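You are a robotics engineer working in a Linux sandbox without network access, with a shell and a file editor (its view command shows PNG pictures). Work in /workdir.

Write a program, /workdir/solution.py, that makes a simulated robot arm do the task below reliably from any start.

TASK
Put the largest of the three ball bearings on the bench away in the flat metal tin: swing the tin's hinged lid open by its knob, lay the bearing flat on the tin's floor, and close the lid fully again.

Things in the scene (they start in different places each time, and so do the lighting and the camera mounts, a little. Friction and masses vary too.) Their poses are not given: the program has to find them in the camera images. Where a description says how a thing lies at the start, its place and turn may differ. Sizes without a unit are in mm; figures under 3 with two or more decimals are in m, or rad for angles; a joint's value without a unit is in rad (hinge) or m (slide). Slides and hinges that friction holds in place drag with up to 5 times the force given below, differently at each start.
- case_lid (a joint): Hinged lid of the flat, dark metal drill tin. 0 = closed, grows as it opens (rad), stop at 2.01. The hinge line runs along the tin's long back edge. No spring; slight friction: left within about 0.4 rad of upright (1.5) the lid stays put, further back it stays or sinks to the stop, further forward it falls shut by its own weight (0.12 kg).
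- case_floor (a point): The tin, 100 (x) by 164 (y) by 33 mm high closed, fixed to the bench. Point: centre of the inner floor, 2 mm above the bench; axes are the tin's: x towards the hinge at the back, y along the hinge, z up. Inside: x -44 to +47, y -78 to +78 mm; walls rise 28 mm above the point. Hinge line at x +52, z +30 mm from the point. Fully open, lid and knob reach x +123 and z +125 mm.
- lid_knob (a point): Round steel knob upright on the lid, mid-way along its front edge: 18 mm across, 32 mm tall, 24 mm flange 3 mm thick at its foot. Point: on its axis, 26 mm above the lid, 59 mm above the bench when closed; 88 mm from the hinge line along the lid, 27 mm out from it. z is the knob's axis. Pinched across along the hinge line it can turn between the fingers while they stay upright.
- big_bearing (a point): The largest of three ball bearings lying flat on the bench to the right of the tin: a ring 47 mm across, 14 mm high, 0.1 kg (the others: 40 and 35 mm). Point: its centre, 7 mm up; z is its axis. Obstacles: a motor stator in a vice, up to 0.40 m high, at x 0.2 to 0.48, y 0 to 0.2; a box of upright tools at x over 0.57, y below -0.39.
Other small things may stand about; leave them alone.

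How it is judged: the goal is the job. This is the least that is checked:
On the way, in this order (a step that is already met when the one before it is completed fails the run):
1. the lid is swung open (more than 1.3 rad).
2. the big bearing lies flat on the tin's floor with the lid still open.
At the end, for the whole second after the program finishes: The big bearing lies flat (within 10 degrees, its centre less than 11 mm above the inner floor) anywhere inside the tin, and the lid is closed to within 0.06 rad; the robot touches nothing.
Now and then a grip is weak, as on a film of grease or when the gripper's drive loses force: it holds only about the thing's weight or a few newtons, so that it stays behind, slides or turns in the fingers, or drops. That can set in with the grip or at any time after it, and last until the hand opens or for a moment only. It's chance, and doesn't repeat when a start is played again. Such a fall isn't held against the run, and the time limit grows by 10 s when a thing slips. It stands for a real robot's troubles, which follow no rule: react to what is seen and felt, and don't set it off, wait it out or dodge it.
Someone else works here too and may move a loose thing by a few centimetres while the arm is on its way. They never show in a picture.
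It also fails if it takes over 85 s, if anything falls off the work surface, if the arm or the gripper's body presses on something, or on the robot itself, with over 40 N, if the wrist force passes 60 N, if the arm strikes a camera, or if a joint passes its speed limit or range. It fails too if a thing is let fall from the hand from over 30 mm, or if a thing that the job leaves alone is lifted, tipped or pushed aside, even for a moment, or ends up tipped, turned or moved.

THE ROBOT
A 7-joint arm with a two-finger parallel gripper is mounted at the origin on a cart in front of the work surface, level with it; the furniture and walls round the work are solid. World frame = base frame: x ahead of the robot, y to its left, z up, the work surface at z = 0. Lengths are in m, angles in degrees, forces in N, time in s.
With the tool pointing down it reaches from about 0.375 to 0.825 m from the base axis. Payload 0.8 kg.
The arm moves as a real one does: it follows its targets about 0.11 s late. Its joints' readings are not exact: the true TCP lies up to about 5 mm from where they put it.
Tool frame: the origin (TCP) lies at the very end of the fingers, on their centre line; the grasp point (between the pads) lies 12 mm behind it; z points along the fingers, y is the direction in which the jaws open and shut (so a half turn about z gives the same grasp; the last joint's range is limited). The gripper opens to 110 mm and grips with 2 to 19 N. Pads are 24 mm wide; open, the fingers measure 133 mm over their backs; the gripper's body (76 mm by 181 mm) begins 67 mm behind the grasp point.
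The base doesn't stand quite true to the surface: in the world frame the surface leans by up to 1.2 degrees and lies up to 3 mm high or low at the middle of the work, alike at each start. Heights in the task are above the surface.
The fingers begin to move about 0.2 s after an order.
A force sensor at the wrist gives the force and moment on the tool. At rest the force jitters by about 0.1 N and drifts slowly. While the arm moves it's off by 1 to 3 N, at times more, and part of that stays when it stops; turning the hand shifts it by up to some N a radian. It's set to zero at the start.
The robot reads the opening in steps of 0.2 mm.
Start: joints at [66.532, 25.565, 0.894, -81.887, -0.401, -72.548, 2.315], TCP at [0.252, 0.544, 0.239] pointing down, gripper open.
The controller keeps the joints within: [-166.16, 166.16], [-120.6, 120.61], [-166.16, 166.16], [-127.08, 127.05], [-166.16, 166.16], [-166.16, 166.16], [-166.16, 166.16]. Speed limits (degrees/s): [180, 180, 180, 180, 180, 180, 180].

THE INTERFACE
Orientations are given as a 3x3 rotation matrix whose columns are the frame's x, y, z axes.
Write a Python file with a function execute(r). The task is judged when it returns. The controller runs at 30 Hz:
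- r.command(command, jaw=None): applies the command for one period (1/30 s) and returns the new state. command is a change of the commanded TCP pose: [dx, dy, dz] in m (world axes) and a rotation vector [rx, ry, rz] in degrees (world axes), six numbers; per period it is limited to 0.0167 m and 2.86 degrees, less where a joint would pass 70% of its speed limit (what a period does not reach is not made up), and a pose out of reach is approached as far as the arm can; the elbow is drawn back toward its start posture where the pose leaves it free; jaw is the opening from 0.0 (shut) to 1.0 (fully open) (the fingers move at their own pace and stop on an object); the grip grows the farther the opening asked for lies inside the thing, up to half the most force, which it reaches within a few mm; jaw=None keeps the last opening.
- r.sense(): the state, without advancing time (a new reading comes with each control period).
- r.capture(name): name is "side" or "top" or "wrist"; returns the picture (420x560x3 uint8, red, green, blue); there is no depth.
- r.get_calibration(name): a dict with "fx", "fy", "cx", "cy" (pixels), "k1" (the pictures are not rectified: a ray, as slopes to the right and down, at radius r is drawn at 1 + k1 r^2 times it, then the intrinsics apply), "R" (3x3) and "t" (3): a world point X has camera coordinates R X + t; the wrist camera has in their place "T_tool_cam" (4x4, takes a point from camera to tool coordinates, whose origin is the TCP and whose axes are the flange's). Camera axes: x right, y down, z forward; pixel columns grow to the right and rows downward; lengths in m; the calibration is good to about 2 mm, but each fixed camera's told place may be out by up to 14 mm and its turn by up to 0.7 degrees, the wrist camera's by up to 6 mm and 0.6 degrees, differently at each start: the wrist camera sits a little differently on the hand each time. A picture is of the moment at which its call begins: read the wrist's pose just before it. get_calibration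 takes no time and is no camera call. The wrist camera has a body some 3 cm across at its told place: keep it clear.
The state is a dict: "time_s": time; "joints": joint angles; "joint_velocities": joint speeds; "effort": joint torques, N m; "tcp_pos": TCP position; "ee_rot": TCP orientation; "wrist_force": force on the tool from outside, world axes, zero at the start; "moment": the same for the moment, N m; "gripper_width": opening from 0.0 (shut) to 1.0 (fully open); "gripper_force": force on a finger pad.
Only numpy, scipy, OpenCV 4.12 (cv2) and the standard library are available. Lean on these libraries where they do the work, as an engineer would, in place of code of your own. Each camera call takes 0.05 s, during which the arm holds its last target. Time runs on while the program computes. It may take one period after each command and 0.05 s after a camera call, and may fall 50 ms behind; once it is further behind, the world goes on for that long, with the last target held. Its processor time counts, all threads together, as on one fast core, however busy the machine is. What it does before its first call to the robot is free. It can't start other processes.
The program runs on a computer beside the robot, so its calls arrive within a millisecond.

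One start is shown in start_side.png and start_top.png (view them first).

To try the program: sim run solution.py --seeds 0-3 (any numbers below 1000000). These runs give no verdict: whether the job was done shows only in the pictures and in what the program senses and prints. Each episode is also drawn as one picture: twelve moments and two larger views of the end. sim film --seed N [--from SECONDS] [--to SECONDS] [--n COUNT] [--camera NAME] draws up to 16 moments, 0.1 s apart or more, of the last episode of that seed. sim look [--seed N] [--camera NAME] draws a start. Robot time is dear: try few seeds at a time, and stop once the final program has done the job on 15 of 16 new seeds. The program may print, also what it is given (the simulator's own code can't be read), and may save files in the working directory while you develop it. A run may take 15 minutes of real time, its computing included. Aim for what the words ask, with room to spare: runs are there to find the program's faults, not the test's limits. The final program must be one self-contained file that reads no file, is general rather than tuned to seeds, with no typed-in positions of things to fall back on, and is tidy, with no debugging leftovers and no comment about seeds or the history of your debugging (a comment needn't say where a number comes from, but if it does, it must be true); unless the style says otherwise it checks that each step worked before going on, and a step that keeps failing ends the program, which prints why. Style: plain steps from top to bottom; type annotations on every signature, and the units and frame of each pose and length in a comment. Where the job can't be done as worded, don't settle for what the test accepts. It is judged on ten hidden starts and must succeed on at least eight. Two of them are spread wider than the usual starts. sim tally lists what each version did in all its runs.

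View /workdir/start_side.png

View /workdir/start_top.png

```bash
cd /workdir; ls -la; sim --help; sim run --help; sim look --help; sim film --help; python3 -V; nproc
```

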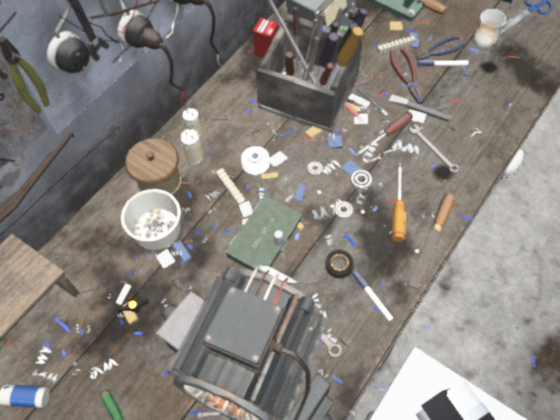

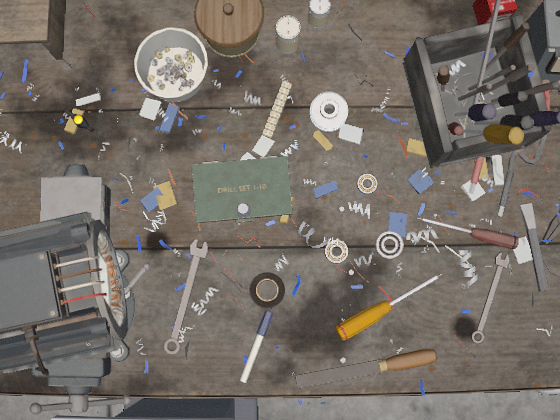

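```text
total 812
drwxr-xr-x  3 agent agent   4096 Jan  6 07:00 .
drwxr-xr-x 23 root  root    4096 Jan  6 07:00 ..
drwxr-xr-x  2 agent agent   4096 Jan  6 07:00 pics
-rw-r--r--  1 agent agent 396488 Jan  1  1970 start_side.png
-rw-r--r--  1 agent agent 421545 Jan  1  1970 start_top.png
usage: sim [-h] {run,look,film,tally} ...

positional arguments:
  {run,look,film,tally}

options:
  -h, --help            show this help message and exit
usage: sim run [-h] [--seeds SEEDS] [--film] program

positional arguments:
  program

options:
  -h, --help     show this help message and exit
  --seeds SEEDS
  --film
usage: sim look [-h] [--seed SEED] [--camera CAMERA]

options:
  -h, --help       show this help message and exit
  --seed SEED
  --camera CAMERA
usage: sim film [-h] [--seed SEED] [--from START] [--to STOP] [--n N]
                [--camera CAMERA]

options:
  -h, --help       show this help message and exit
  --seed SEED
  --from START
  --to STOP
  --n N
  --camera CAMERA
Python 3.13.15
4
```

```bash
cd /workdir; sim look --seed 1; sim look --seed 2 --camera top; sim look --seed 2 --camera wrist; ls pics; sim tally
cat > probe.py <<'E'
import numpy as np, cv2, pickle, time, os
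def execute(r):
    d={'s':r.sense()}
    for n in ('top','side','wrist'):
        d[n]=r.capture(n); d[n+'_c']=r.get_calibration(n)
    np.set_printoptions(precision=4,suppress=True)
    print(d['s']); 
    for n in ('top','side','wrist'): print(n,d[n+'_c'])
    os.makedirs('data',exist_ok=True)
    k=len(os.listdir('data'))
    pickle.dump(d,open('data/p%d_%d.pkl'%(k,os.getpid()),'wb'))
E
sim run probe.py --seeds 0; ls -R
```

```text
picture: /workdir/pics/look_1.png
picture: /workdir/pics/look_2.png
picture: /workdir/pics/look_3.png
look_1.png
look_2.png
look_3.png
no runs yet
seed 0: ran (1.45 s)
  peaks (forces smoothed over 0.04 s; joint_speed as a share of its limit): {'wrist_N': 0.07, 'joint_speed': 0.0}
  printed:
    {'time_s': 0.0, 'joints': array([ 66.5312,  25.6012,   0.9016, -81.9379,  -0.3904, -72.5518,
             2.318 ]), 'joint_velocities': array([-0.0698, -0.0318, -0.0578,  0.0149,  0.0186,  0.0626,  0.0297]), 'effort': array([ -0.2325, -21.1048,  -0.6641,   6.9056,  -0.3519,  -0.0198,
             0.0062]), 'tcp_pos': array([0.2519, 0.5441, 0.2378]), 'ee_rot': array([[ 0.4203,  0.9074, -0.0009],
           [ 0.9074, -0.4203, -0.0013],
           [-0.0015, -0.0002, -1.    ]]), 'wrist_force': array([0., 0., 0.]), 'moment': array([-0.0021, -0.0014, -0.0032]), 'gripper_force': 0.0, 'gripper_width': 0.9996176256372906}
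    top {'fx': 814.8557855226582, 'fy': 814.8557855226582, 'cx': 275.68891820918856, 'cy': 203.49514250635983, 'k1': -0.2348865943512719, 'R': array([[-0.0031, -0.9999, -0.0109],
           [-0.9916,  0.0045, -0.1292],
           [ 0.1293,  0.0104, -0.9916]]), 't': array([-0.2098,  0.5394,  1.3187])}
    side {'fx': 618.8355486646645, 'fy': 618.8355486646645, 'cx': 286.79766087574694, 'cy': 209.92472667002525, 'k1': 0.0782405411623252, 'R': array([[-0.8103, -0.586 , -0.0032],
           [-0.515 ,  0.7147, -0.4734],
           [ 0.2797, -0.3819, -0.8809]]), 't': array([0.27  , 0.4583, 1.1427])}
    wrist {'fx': 333.78358905328463, 'fy': 333.78358905328463, 'cx': 286.38592536787445, 'cy': 205.37727263651098, 'k1': -0.020149693729911634, 'T_tool_cam': array([[ 0.0003, -0.9551, -0.2964,  0.0812],
           [ 1.    ,  0.0002,  0.0003, -0.0115],
           [-0.0002, -0.2964,  0.9551, -0.1516],
           [ 0.    ,  0.    ,  0.    ,  1.    ]])}
1 run
.:
data
pics
probe.py
start_side.png
start_top.png

./data:
p0_919.pkl

./pics:
look_1.png
look_2.png
look_3.png
```

View /workdir/pics/look_1.png

View /workdir/pics/look_2.png

View /workdir/pics/look_3.png

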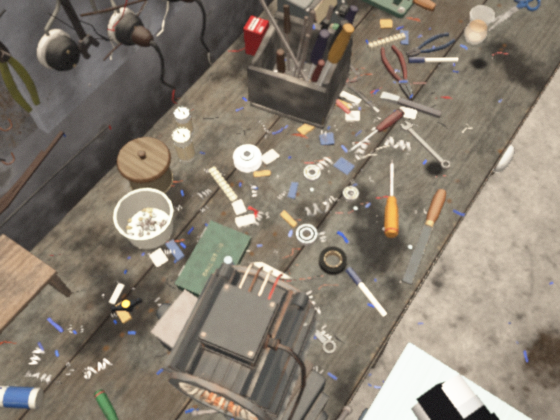

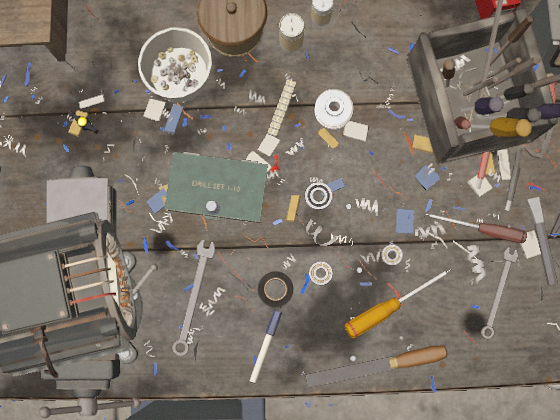

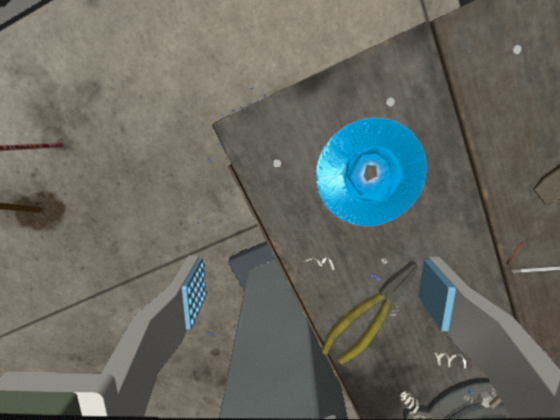

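```bash
cd /workdir; mkdir -p looks; for s in $(seq 0 23); do p=$(sim look --seed $s --camera top | awk '{print $2}'); mv $p looks/top_$s.png; done
python3 -c "
import cv2,numpy as np
ims=[cv2.imread(f'looks/top_{s}.png')[100:330,110:460] for s in range(24)]
cv2.imwrite('m.png',np.vstack([np.hstack(ims[i*4:i*4+4]) for i in range(6)]))
"
```

View /workdir/m.png

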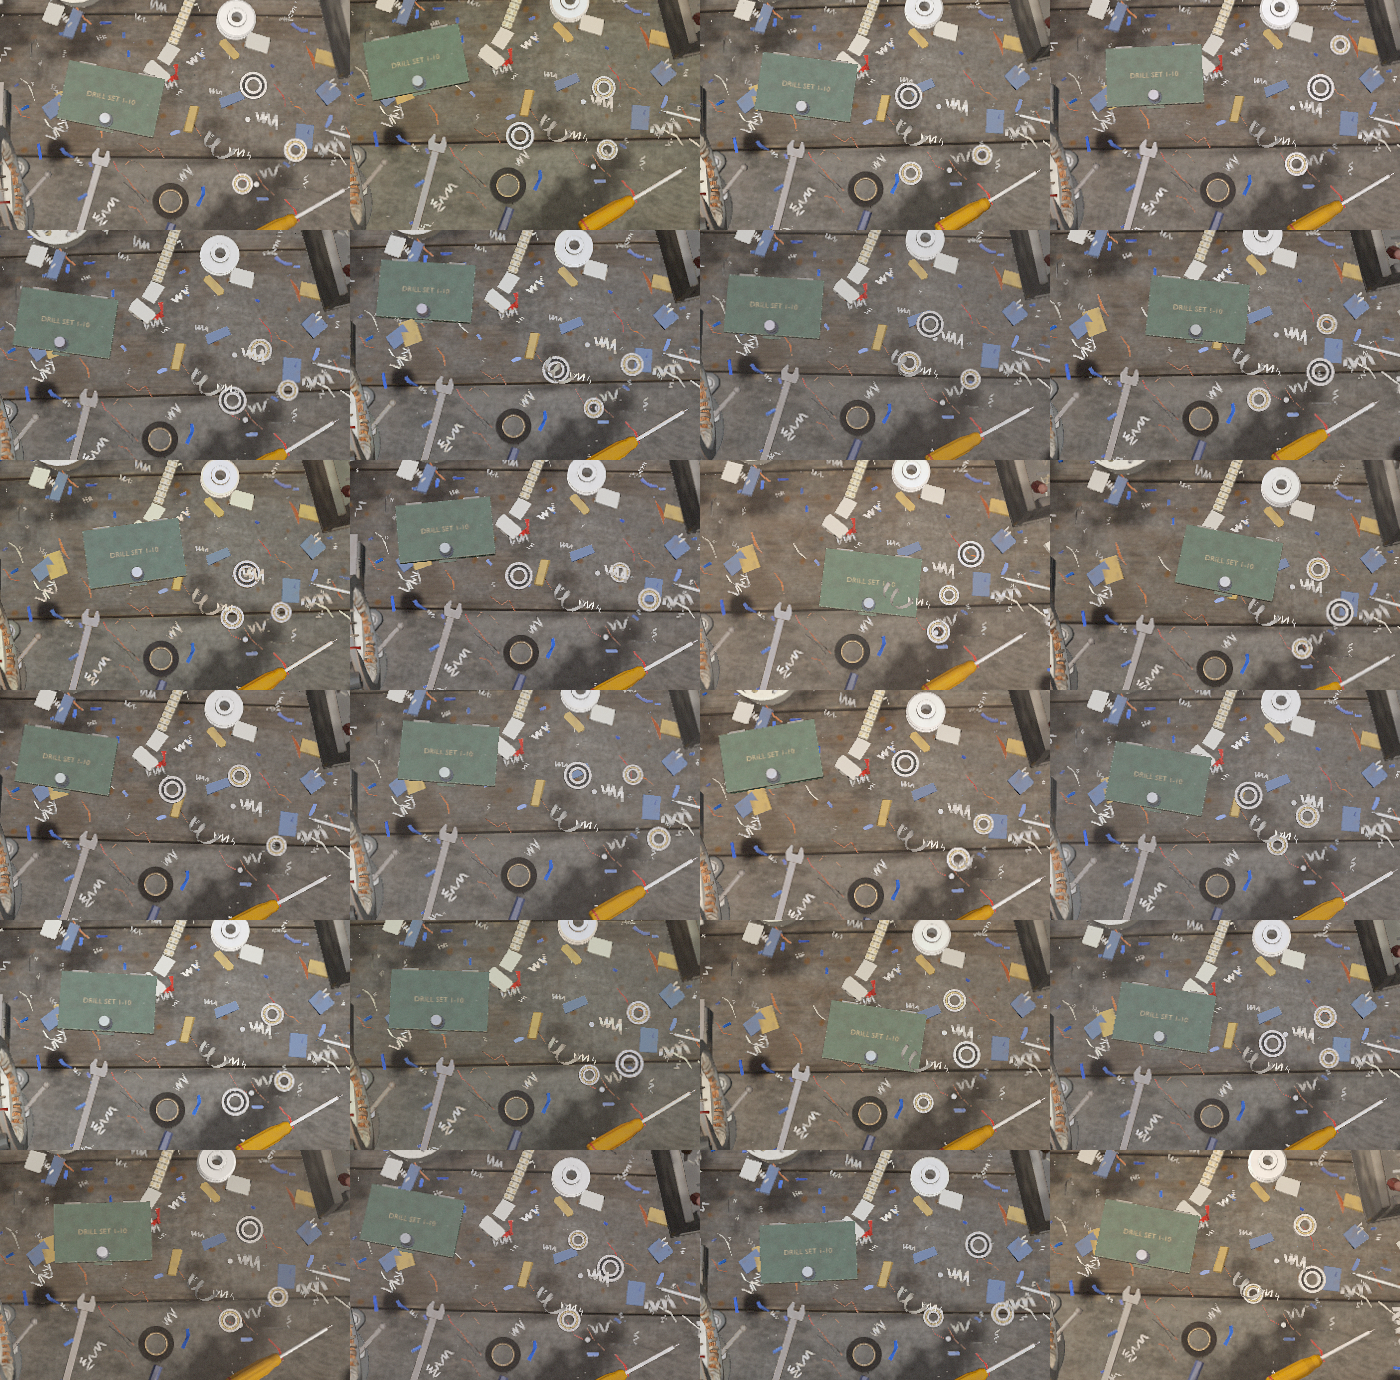

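```bash
cd /workdir; cat > dev.py <<'E'
import numpy as np, cv2, pickle, glob
np.set_printoptions(precision=4,suppress=True)
def proj(c,X):
    P=X@np.array(c['R']).T+c['t']; s=P[...,:2]/P[...,2:]
    s=s*(1+c['k1']*(s**2).sum(-1,keepdims=True))
    return s*[c['fx'],c['fy']]+[c['cx'],c['cy']]
def ortho(im,c,x0,x1,y0,y1,z,res):
    X,Y=np.meshgrid(np.arange(x1,x0,-res),np.arange(y1,y0,-res),indexing='ij')
    uv=proj(c,np.stack([X,Y,X*0+z],-1)).astype(np.float32)
    return cv2.remap(im,uv[...,0],uv[...,1],cv2.INTER_CUBIC)
E
python3 -c "
from dev import *
d=pickle.load(open(glob.glob('data/p0*')[0],'rb'))
o=ortho(d['top'],d['top_c'],0.2,0.9,-0.65,0.25,0.0,0.0007)[...,::-1].copy()
for x in np.arange(.3,.9,.1): cv2.line(o,(0,int((.9-x)/.0007)),(2000,int((.9-x)/.0007)),(0,255,255),1); cv2.putText(o,'%.1f'%x,(0,int((.9-x)/.0007)),0,.6,(0,255,255),2)
for y in np.arange(-.6,.25,.1): cv2.line(o,(int((.25-y)/.0007),0),(int((.25-y)/.0007),2000),(0,255,255),1); cv2.putText(o,'%.1f'%y,(int((.25-y)/.0007),20),0,.6,(0,255,255),2)
cv2.imwrite('m.png',o)
"
```

View /workdir/m.png

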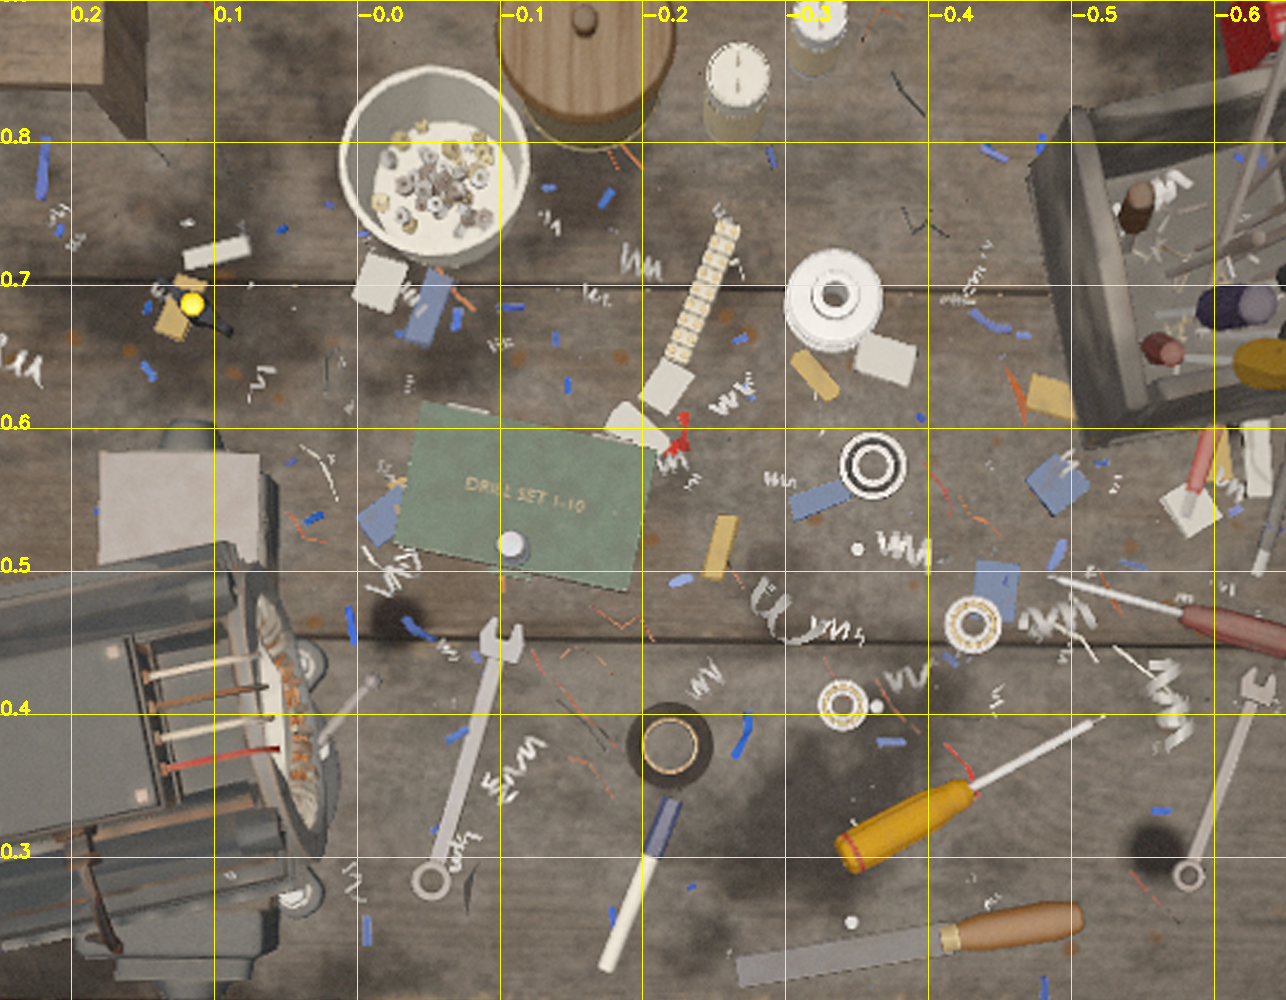

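```bash
cd /workdir; cat > probe.py <<'E'
import numpy as np, cv2, pickle, time, os
from scipy.spatial.transform import Rotation as Ro
def down(yaw):
    c,s=np.cos(np.radians(yaw)),np.sin(np.radians(yaw))
    return np.array([[c,s,0],[s,-c,0],[0,0,-1.]])
def execute(r):
    s=r.sense(); st={'p':s['tcp_pos'].copy(),'R':s['ee_rot'].copy()}
    d={'shots':[],'log':[]}
    for n in ('top','side','wrist'):
        d[n]=r.capture(n); d[n+'_c']=r.get_calibration(n)
    print(d['wrist_c'])
    def cmd(c,jaw=None):
        s=r.command(c,jaw); d['log'].append((s,st['p'].copy())); return s
    def move(p,yaw,v=0.25,jaw=None):
        p=np.array(p);p0=st['p'].copy();rv=Ro.from_matrix(down(yaw)@st['R'].T).as_rotvec(degrees=True)
        T=max(np.linalg.norm(p-p0)/v,np.linalg.norm(rv)/45,0.4); n=int(T*30*1.5); a0=0
        for i in range(1,n+1):
            u=i/n;a=u*u*(3-2*u); st['p']=p0+(p-p0)*a
            cmd(np.r_[(p-p0)*(a-a0),rv*(a-a0)],jaw);a0=a
        st['R']=down(yaw)
    def shot(jaw=None,n=12):
        for i in range(n): s=cmd(np.zeros(6),jaw)
        d['shots'].append((r.sense(),r.capture('wrist')))
        print(round(s['time_s'],2),s['tcp_pos'].round(4),(s['tcp_pos']-st['p']).round(4),s['joints'].round(0),s['wrist_force'].round(2),s['gripper_width'])
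    move([.25,.54,.46],50); move([.52,.28,.47],20); move([.55,-.15,.46],0); shot()
    move([.54,-.15,.25],0); shot()
    move([.53,-.12,.13],0); shot(); shot(0.5,30); shot(0.3,25); shot(0.0,25)
    move([.53,-.12,.13],40); shot(); move([.53,-.12,.13],-40); shot()
    move([.51,-.12,.09],0,jaw=.4); shot()
    move([.48,-.35,.2],0,jaw=.6); shot()
    move([.55,-.35,.1],0); shot()
    move([.56,-.355,.05],0); shot()
    d['top2']=r.capture('top'); d['side2']=r.capture('side')
    pickle.dump(d,open('data/survey.pkl','wb'))
E
sim run probe.py --seeds 0; ls pics
python3 -c "
from dev import *
d=pickle.load(open('data/survey.pkl','rb'))
ims=[s[1] for s in d['shots']]
cv2.imwrite('m.png',np.vstack([np.hstack(ims[i*3:i*3+3]) for i in range(4)])[...,::-1])
"
```

View /workdir/m.png

```text
seed 0: ran (24.65 s)
  peaks (forces smoothed over 0.04 s; joint_speed as a share of its limit): {'wrist_N': 0.88, 'joint_speed': 0.23}
  printed:
    {'fx': 333.78358905328463, 'fy': 333.78358905328463, 'cx': 286.38592536787445, 'cy': 205.37727263651098, 'k1': -0.020149693729911634, 'T_tool_cam': array([[ 2.61639217e-04, -9.55050374e-01, -2.96443442e-01,
             8.12349522e-02],
           [ 9.99999945e-01,  1.89336203e-04,  2.72610484e-04,
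            -1.14699781e-02],
           [-2.04229269e-04, -2.96443497e-01,  9.55050371e-01,
            -1.51551420e-01],
           [ 0.00000000e+00,  0.00000000e+00,  0.00000000e+00,
             1.00000000e+00]])}
    6.68 [ 0.5516 -0.1495  0.4598] [ 0.0016  0.0005 -0.0002] [  -9.   22.   -7.  -57.    3. -101.  -15.] [ 0.61 -0.25  0.04] 0.9996176256372906
    8.37 [ 0.5407 -0.1491  0.2514] [0.0007 0.0009 0.0014] [ -9.  21.  -5. -87.   2. -72. -15.] [ 0.33 -0.69  0.09] 0.9996176256372906
    9.55 [ 0.5302 -0.12    0.1301] [0.0002 0.     0.0001] [ -8.  26.  -4. -98.   2. -56. -12.] [ 0.53 -0.5  -0.18] 0.9996176256372906
    10.6 [ 0.5303 -0.1197  0.1307] [0.0003 0.0003 0.0007] [ -8.  26.  -3. -98.   2. -56. -12.] [ 0.58 -0.4   0.12] 0.5007465404224326
    11.48 [ 0.5303 -0.1197  0.1307] [0.0003 0.0003 0.0007] [ -8.  26.  -3. -99.   2. -56. -12.] [ 0.43 -0.37 -0.02] 0.3000728332119446
    12.37 [ 0.5303 -0.1197  0.1307] [0.0003 0.0003 0.0007] [ -8.  26.  -3. -99.   1. -56. -12.] [ 0.55 -0.4   0.01] 0.0037509104151493083
    14.15 [ 0.5295 -0.1198  0.1309] [-0.0005  0.0002  0.0009] [ -13.   25.    4. -100.   -2.  -56.  -49.] [ 0.01  0.34 -0.01] 0.0037509104151493083
    17.23 [ 0.5311 -0.1197  0.1298] [ 0.0011  0.0003 -0.0002] [ -3.  27. -10. -97.   5. -56.  25.] [ 0.43 -1.05  0.03] 0.0037509104151493083
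    19.02 [ 0.5109 -0.1196  0.0913] [0.0009 0.0004 0.0013] [ -11.   26.   -0. -104.    0.  -49.  -11.] [ 0.51 -0.5  -0.23] 0.39947195921340134
    21.0 [ 0.4803 -0.3495  0.2008] [0.0003 0.0005 0.0008] [-33.  27.  -2. -86.   1. -67. -35.] [ 0.23 -0.38 -0.01] 0.6001456664238892
    22.15 [ 0.5499 -0.3501  0.0997] [-0.0001 -0.0001 -0.0003] [-31.  38.   0. -82.  -0. -60. -30.] [ 0.29 -0.29 -0.08] 0.6001456664238892
    23.2 [ 0.5601 -0.3544  0.05  ] [0.0001 0.0006 0.    ] [-31.  43.   1. -82.  -1. -56. -30.] [ 0.25 -0.4   0.09] 0.6001456664238892
seed 0 drawn, picture: /workdir/pics/film_2_0.png
1 run
film_2_0.png
look_1.png
look_2.png
look_3.png
```

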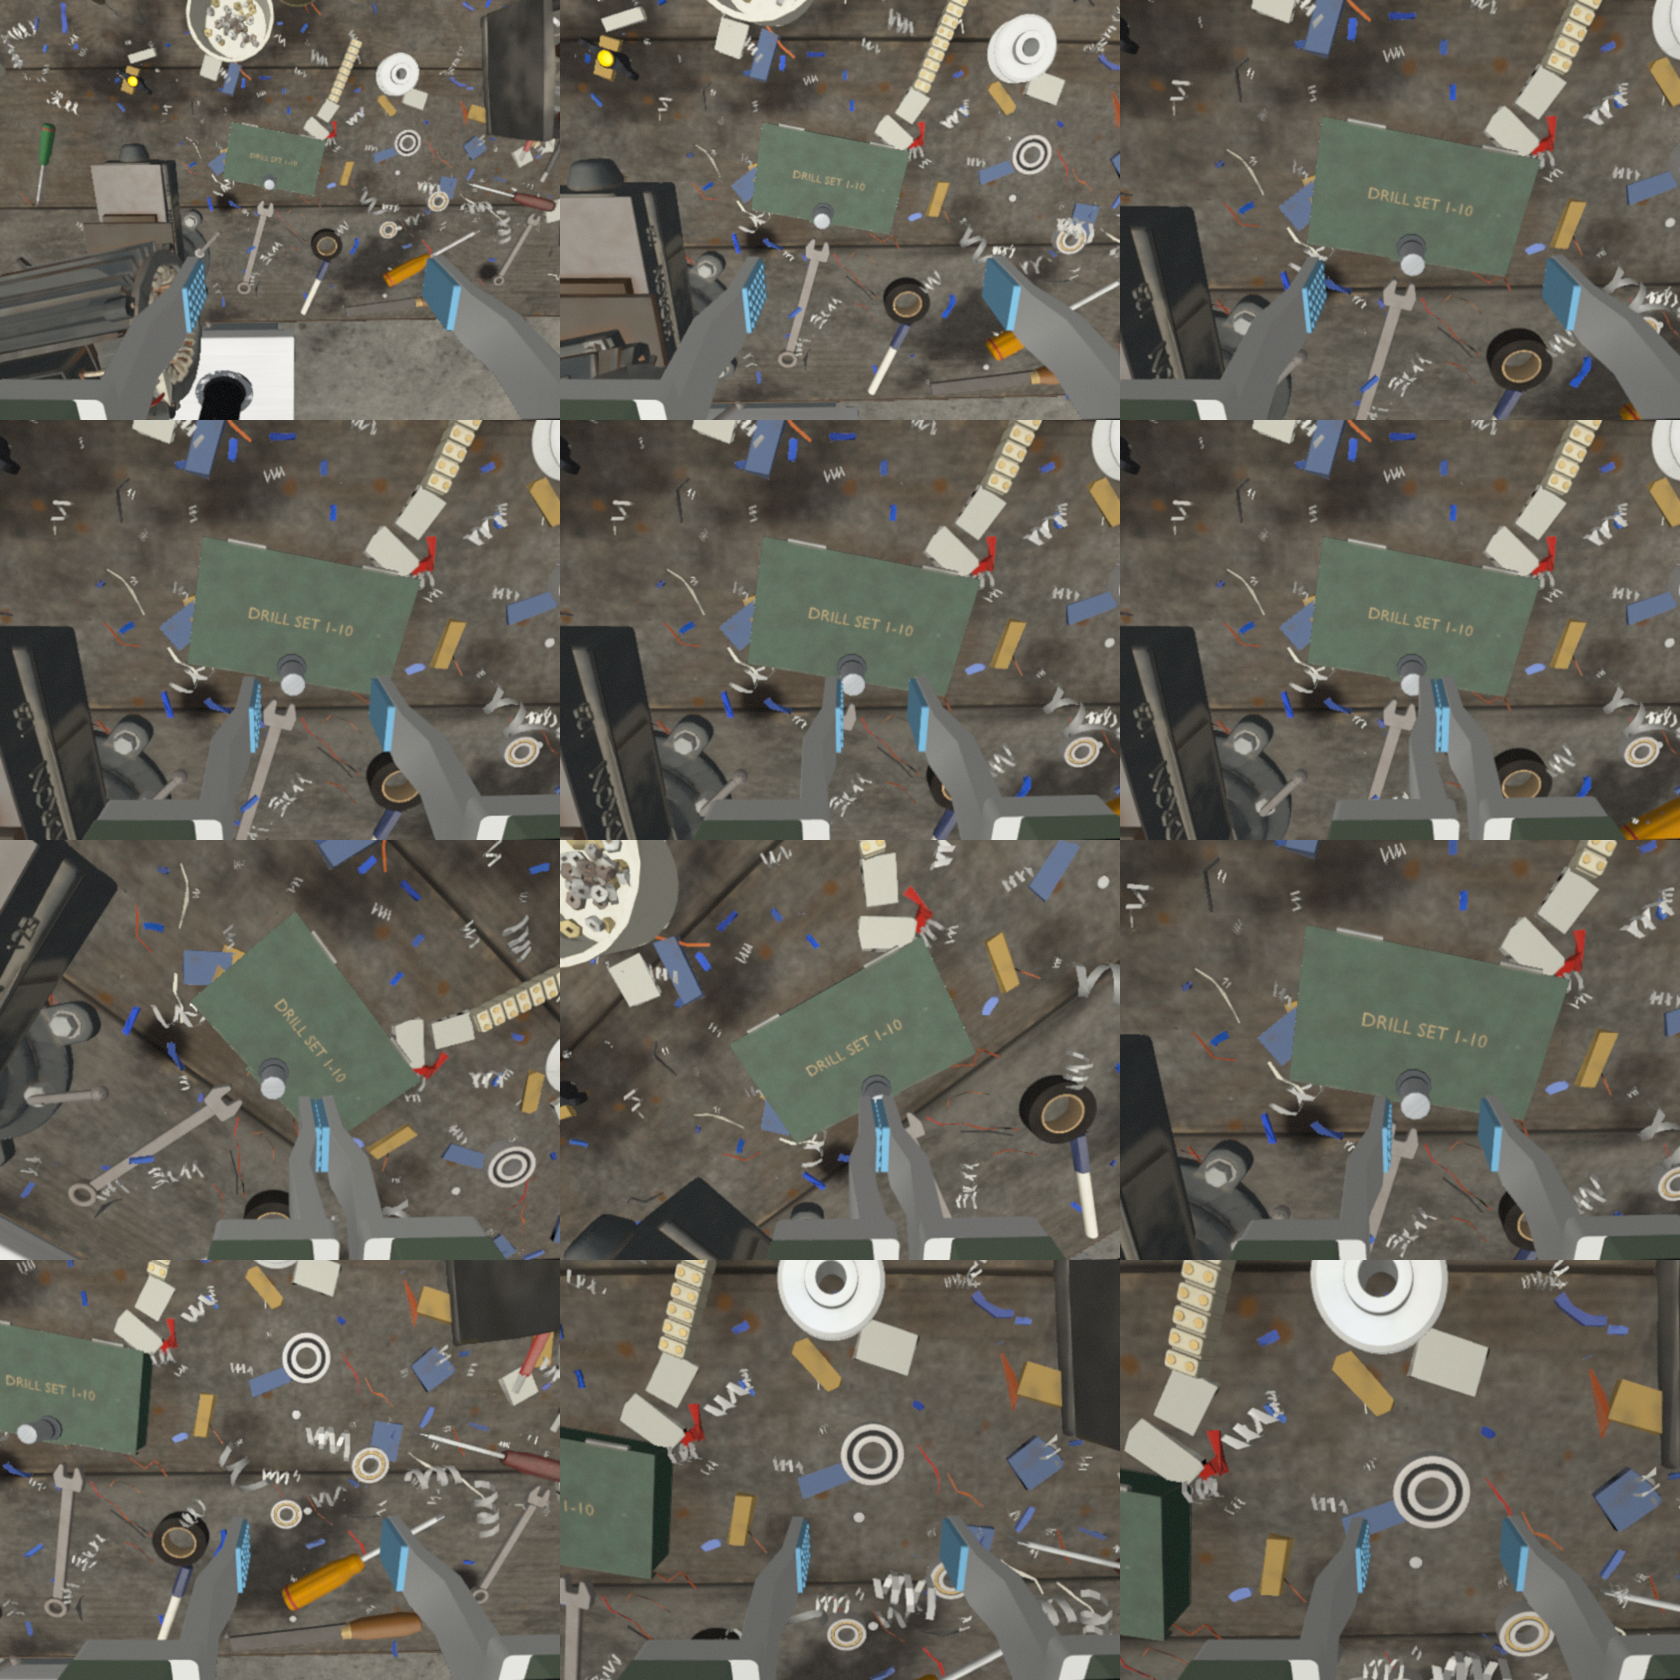

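View /workdir/pics/film_2_0.png

```bash
cd /workdir; python3 -c "
from dev import *
d=pickle.load(open('data/survey.pkl','rb'))
S=d['shots']
z=lambda im,x,y,w,h,k: cv2.resize(im[y:y+h,x:x+w],None,fx=k,fy=k,interpolation=cv2.INTER_CUBIC)
a=z(S[8][1],150,70,320,280,3); b=z(S[11][1],210,150,240,210,4)
c=z(S[2][1],160,230,320,140,6)
cv2.imwrite('m.png',np.vstack([np.hstack([a,b]),c])[...,::-1])
L=d['log']
for s,p in L[200:260:2]: print(round(s['time_s'],2),p,s['tcp_pos']-p,s['wrist_force'])
print([round(s['gripper_width'],3) for s,p in L[280:380]])
"
```

View /workdir/m.png

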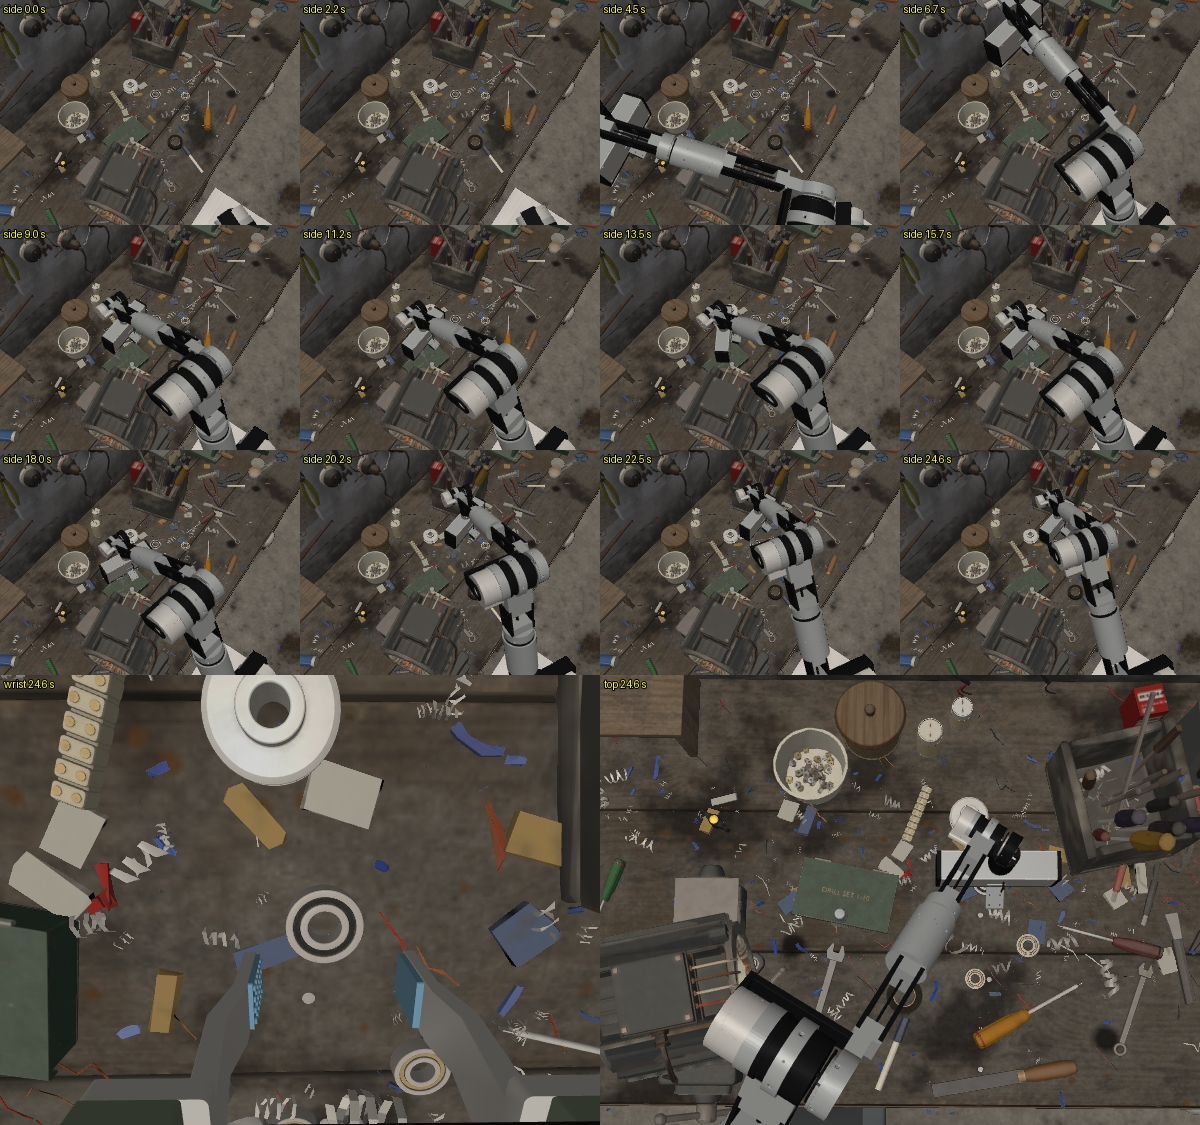

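```text
6.9 [ 0.5495 -0.15    0.4495] [0.0024 0.     0.0099] [ 0.1854 -0.3656  1.4265]
6.97 [ 0.5491 -0.15    0.4403] [0.0024 0.     0.014 ] [ 0.3707 -0.4929  0.6474]
7.03 [ 0.5485 -0.15    0.4288] [0.0023 0.     0.0174] [ 0.8982 -0.9353  0.5189]
7.1 [ 0.5479 -0.15    0.4154] [ 0.0023 -0.0004  0.0203] [ 0.6221 -0.0155  0.9207]
7.17 [ 0.5472 -0.15    0.4004] [ 0.0022 -0.001   0.0228] [0.632  0.5397 1.4833]
7.23 [ 0.5464 -0.15    0.3844] [ 0.0022 -0.0015  0.0246] [ 0.4566  0.499  -0.0744]
7.3 [ 0.5456 -0.15    0.3677] [ 0.0023 -0.0017  0.0259] [ 0.3786 -0.6544 -0.1446]
7.37 [ 0.5448 -0.15    0.3507] [ 0.0024 -0.0015  0.0264] [ 0.8657 -0.2457  0.3359]
7.43 [ 0.544  -0.15    0.3338] [ 0.0024 -0.0014  0.0265] [ 0.3978  0.1265 -0.1705]
7.5 [ 0.5432 -0.15    0.3174] [ 0.0022 -0.0012  0.0267] [ 0.3766 -0.0797  0.0957]
7.57 [ 0.5425 -0.15    0.3019] [ 0.0018 -0.0013  0.0269] [ 0.6011 -0.0794 -0.5536]
7.63 [ 0.5418 -0.15    0.2877] [ 0.0017 -0.0014  0.0262] [ 0.0541 -0.2811 -0.3662]
7.7 [ 0.5412 -0.15    0.2752] [ 0.0014 -0.0017  0.0241] [ 0.3418  0.0448 -0.8243]
7.77 [ 0.5407 -0.15    0.2648] [ 0.0011 -0.0018  0.0212] [ 0.1126 -0.0605 -0.2606]
7.83 [ 0.5403 -0.15    0.2568] [ 0.0007 -0.0019  0.0176] [ 0.5835  0.0127 -0.2418]
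7.9 [ 0.5401 -0.15    0.2518] [ 0.0003 -0.0019  0.0135] [ 0.3795 -0.0033  0.0747]
7.97 [ 0.54 -0.15  0.25] [ 0.0001 -0.0012  0.0084] [ 0.2811 -0.465  -0.279 ]
8.03 [ 0.54 -0.15  0.25] [ 0.0001 -0.0002  0.0042] [ 0.431  -0.4002 -0.6272]
8.1 [ 0.54 -0.15  0.25] [0.0004 0.0005 0.0027] [ 0.6571 -0.0835 -0.024 ]
8.17 [ 0.54 -0.15  0.25] [0.0007 0.0008 0.0023] [ 0.3784 -0.3026  0.057 ]
8.23 [ 0.54 -0.15  0.25] [0.0009 0.001  0.002 ] [ 0.4686 -0.3717  0.2402]
8.3 [ 0.54 -0.15  0.25] [0.0008 0.001  0.0017] [ 0.5319 -0.4447  0.1163]
8.37 [ 0.54 -0.15  0.25] [0.0007 0.0009 0.0014] [ 0.3317 -0.6895  0.0911]
8.48 [ 0.5398 -0.1493  0.2472] [ 0.0007 -0.0001  0.0037] [ 0.3443 -0.529   0.4198]
8.55 [ 0.5391 -0.1474  0.2395] [ 0.0016 -0.002   0.0099] [ 0.5229 -0.5897  0.6355]
8.62 [ 0.5382 -0.1445  0.2281] [ 0.0023 -0.0042  0.016 ] [ 0.6946 -1.2653  0.4402]
8.68 [ 0.537  -0.141   0.2139] [ 0.0024 -0.0065  0.0204] [ 0.5269 -1.1379 -0.0048]
8.75 [ 0.5357 -0.137   0.1982] [ 0.0022 -0.008   0.0232] [ 1.3354 -0.297   0.6094]
8.82 [ 0.5343 -0.133   0.1818] [ 0.0021 -0.0087  0.0244] [ 0.4322 -0.1403 -0.6244]
8.88 [ 0.533  -0.129   0.1661] [ 0.0018 -0.0088  0.0241] [ 0.2537 -0.3959 -0.4173]
[1.0, 1.0, 1.0, 1.0, 1.0, 0.985, 0.956, 0.921, 0.88, 0.838, 0.797, 0.754, 0.711, 0.668, 0.625, 0.581, 0.542, 0.521, 0.51, 0.504, 0.503, 0.501, 0.501, 0.501, 0.501, 0.501, 0.501, 0.501, 0.501, 0.501, 0.501, 0.501, 0.501, 0.501, 0.501, 0.486, 0.456, 0.42, 0.381, 0.341, 0.321, 0.309, 0.306, 0.302, 0.302, 0.3, 0.3, 0.3, 0.3, 0.3, 0.3, 0.3, 0.3, 0.3, 0.3, 0.3, 0.3, 0.3, 0.3, 0.3, 0.285, 0.257, 0.219, 0.18, 0.139, 0.098, 0.054, 0.026, 0.013, 0.008, 0.004, 0.004, 0.004, 0.004, 0.004, 0.004, 0.004, 0.004, 0.004, 0.004, 0.004, 0.004, 0.004, 0.004, 0.004, 0.004, 0.004, 0.004, 0.004, 0.004, 0.004, 0.004, 0.004, 0.004, 0.004, 0.004, 0.004, 0.004, 0.004, 0.004]
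```

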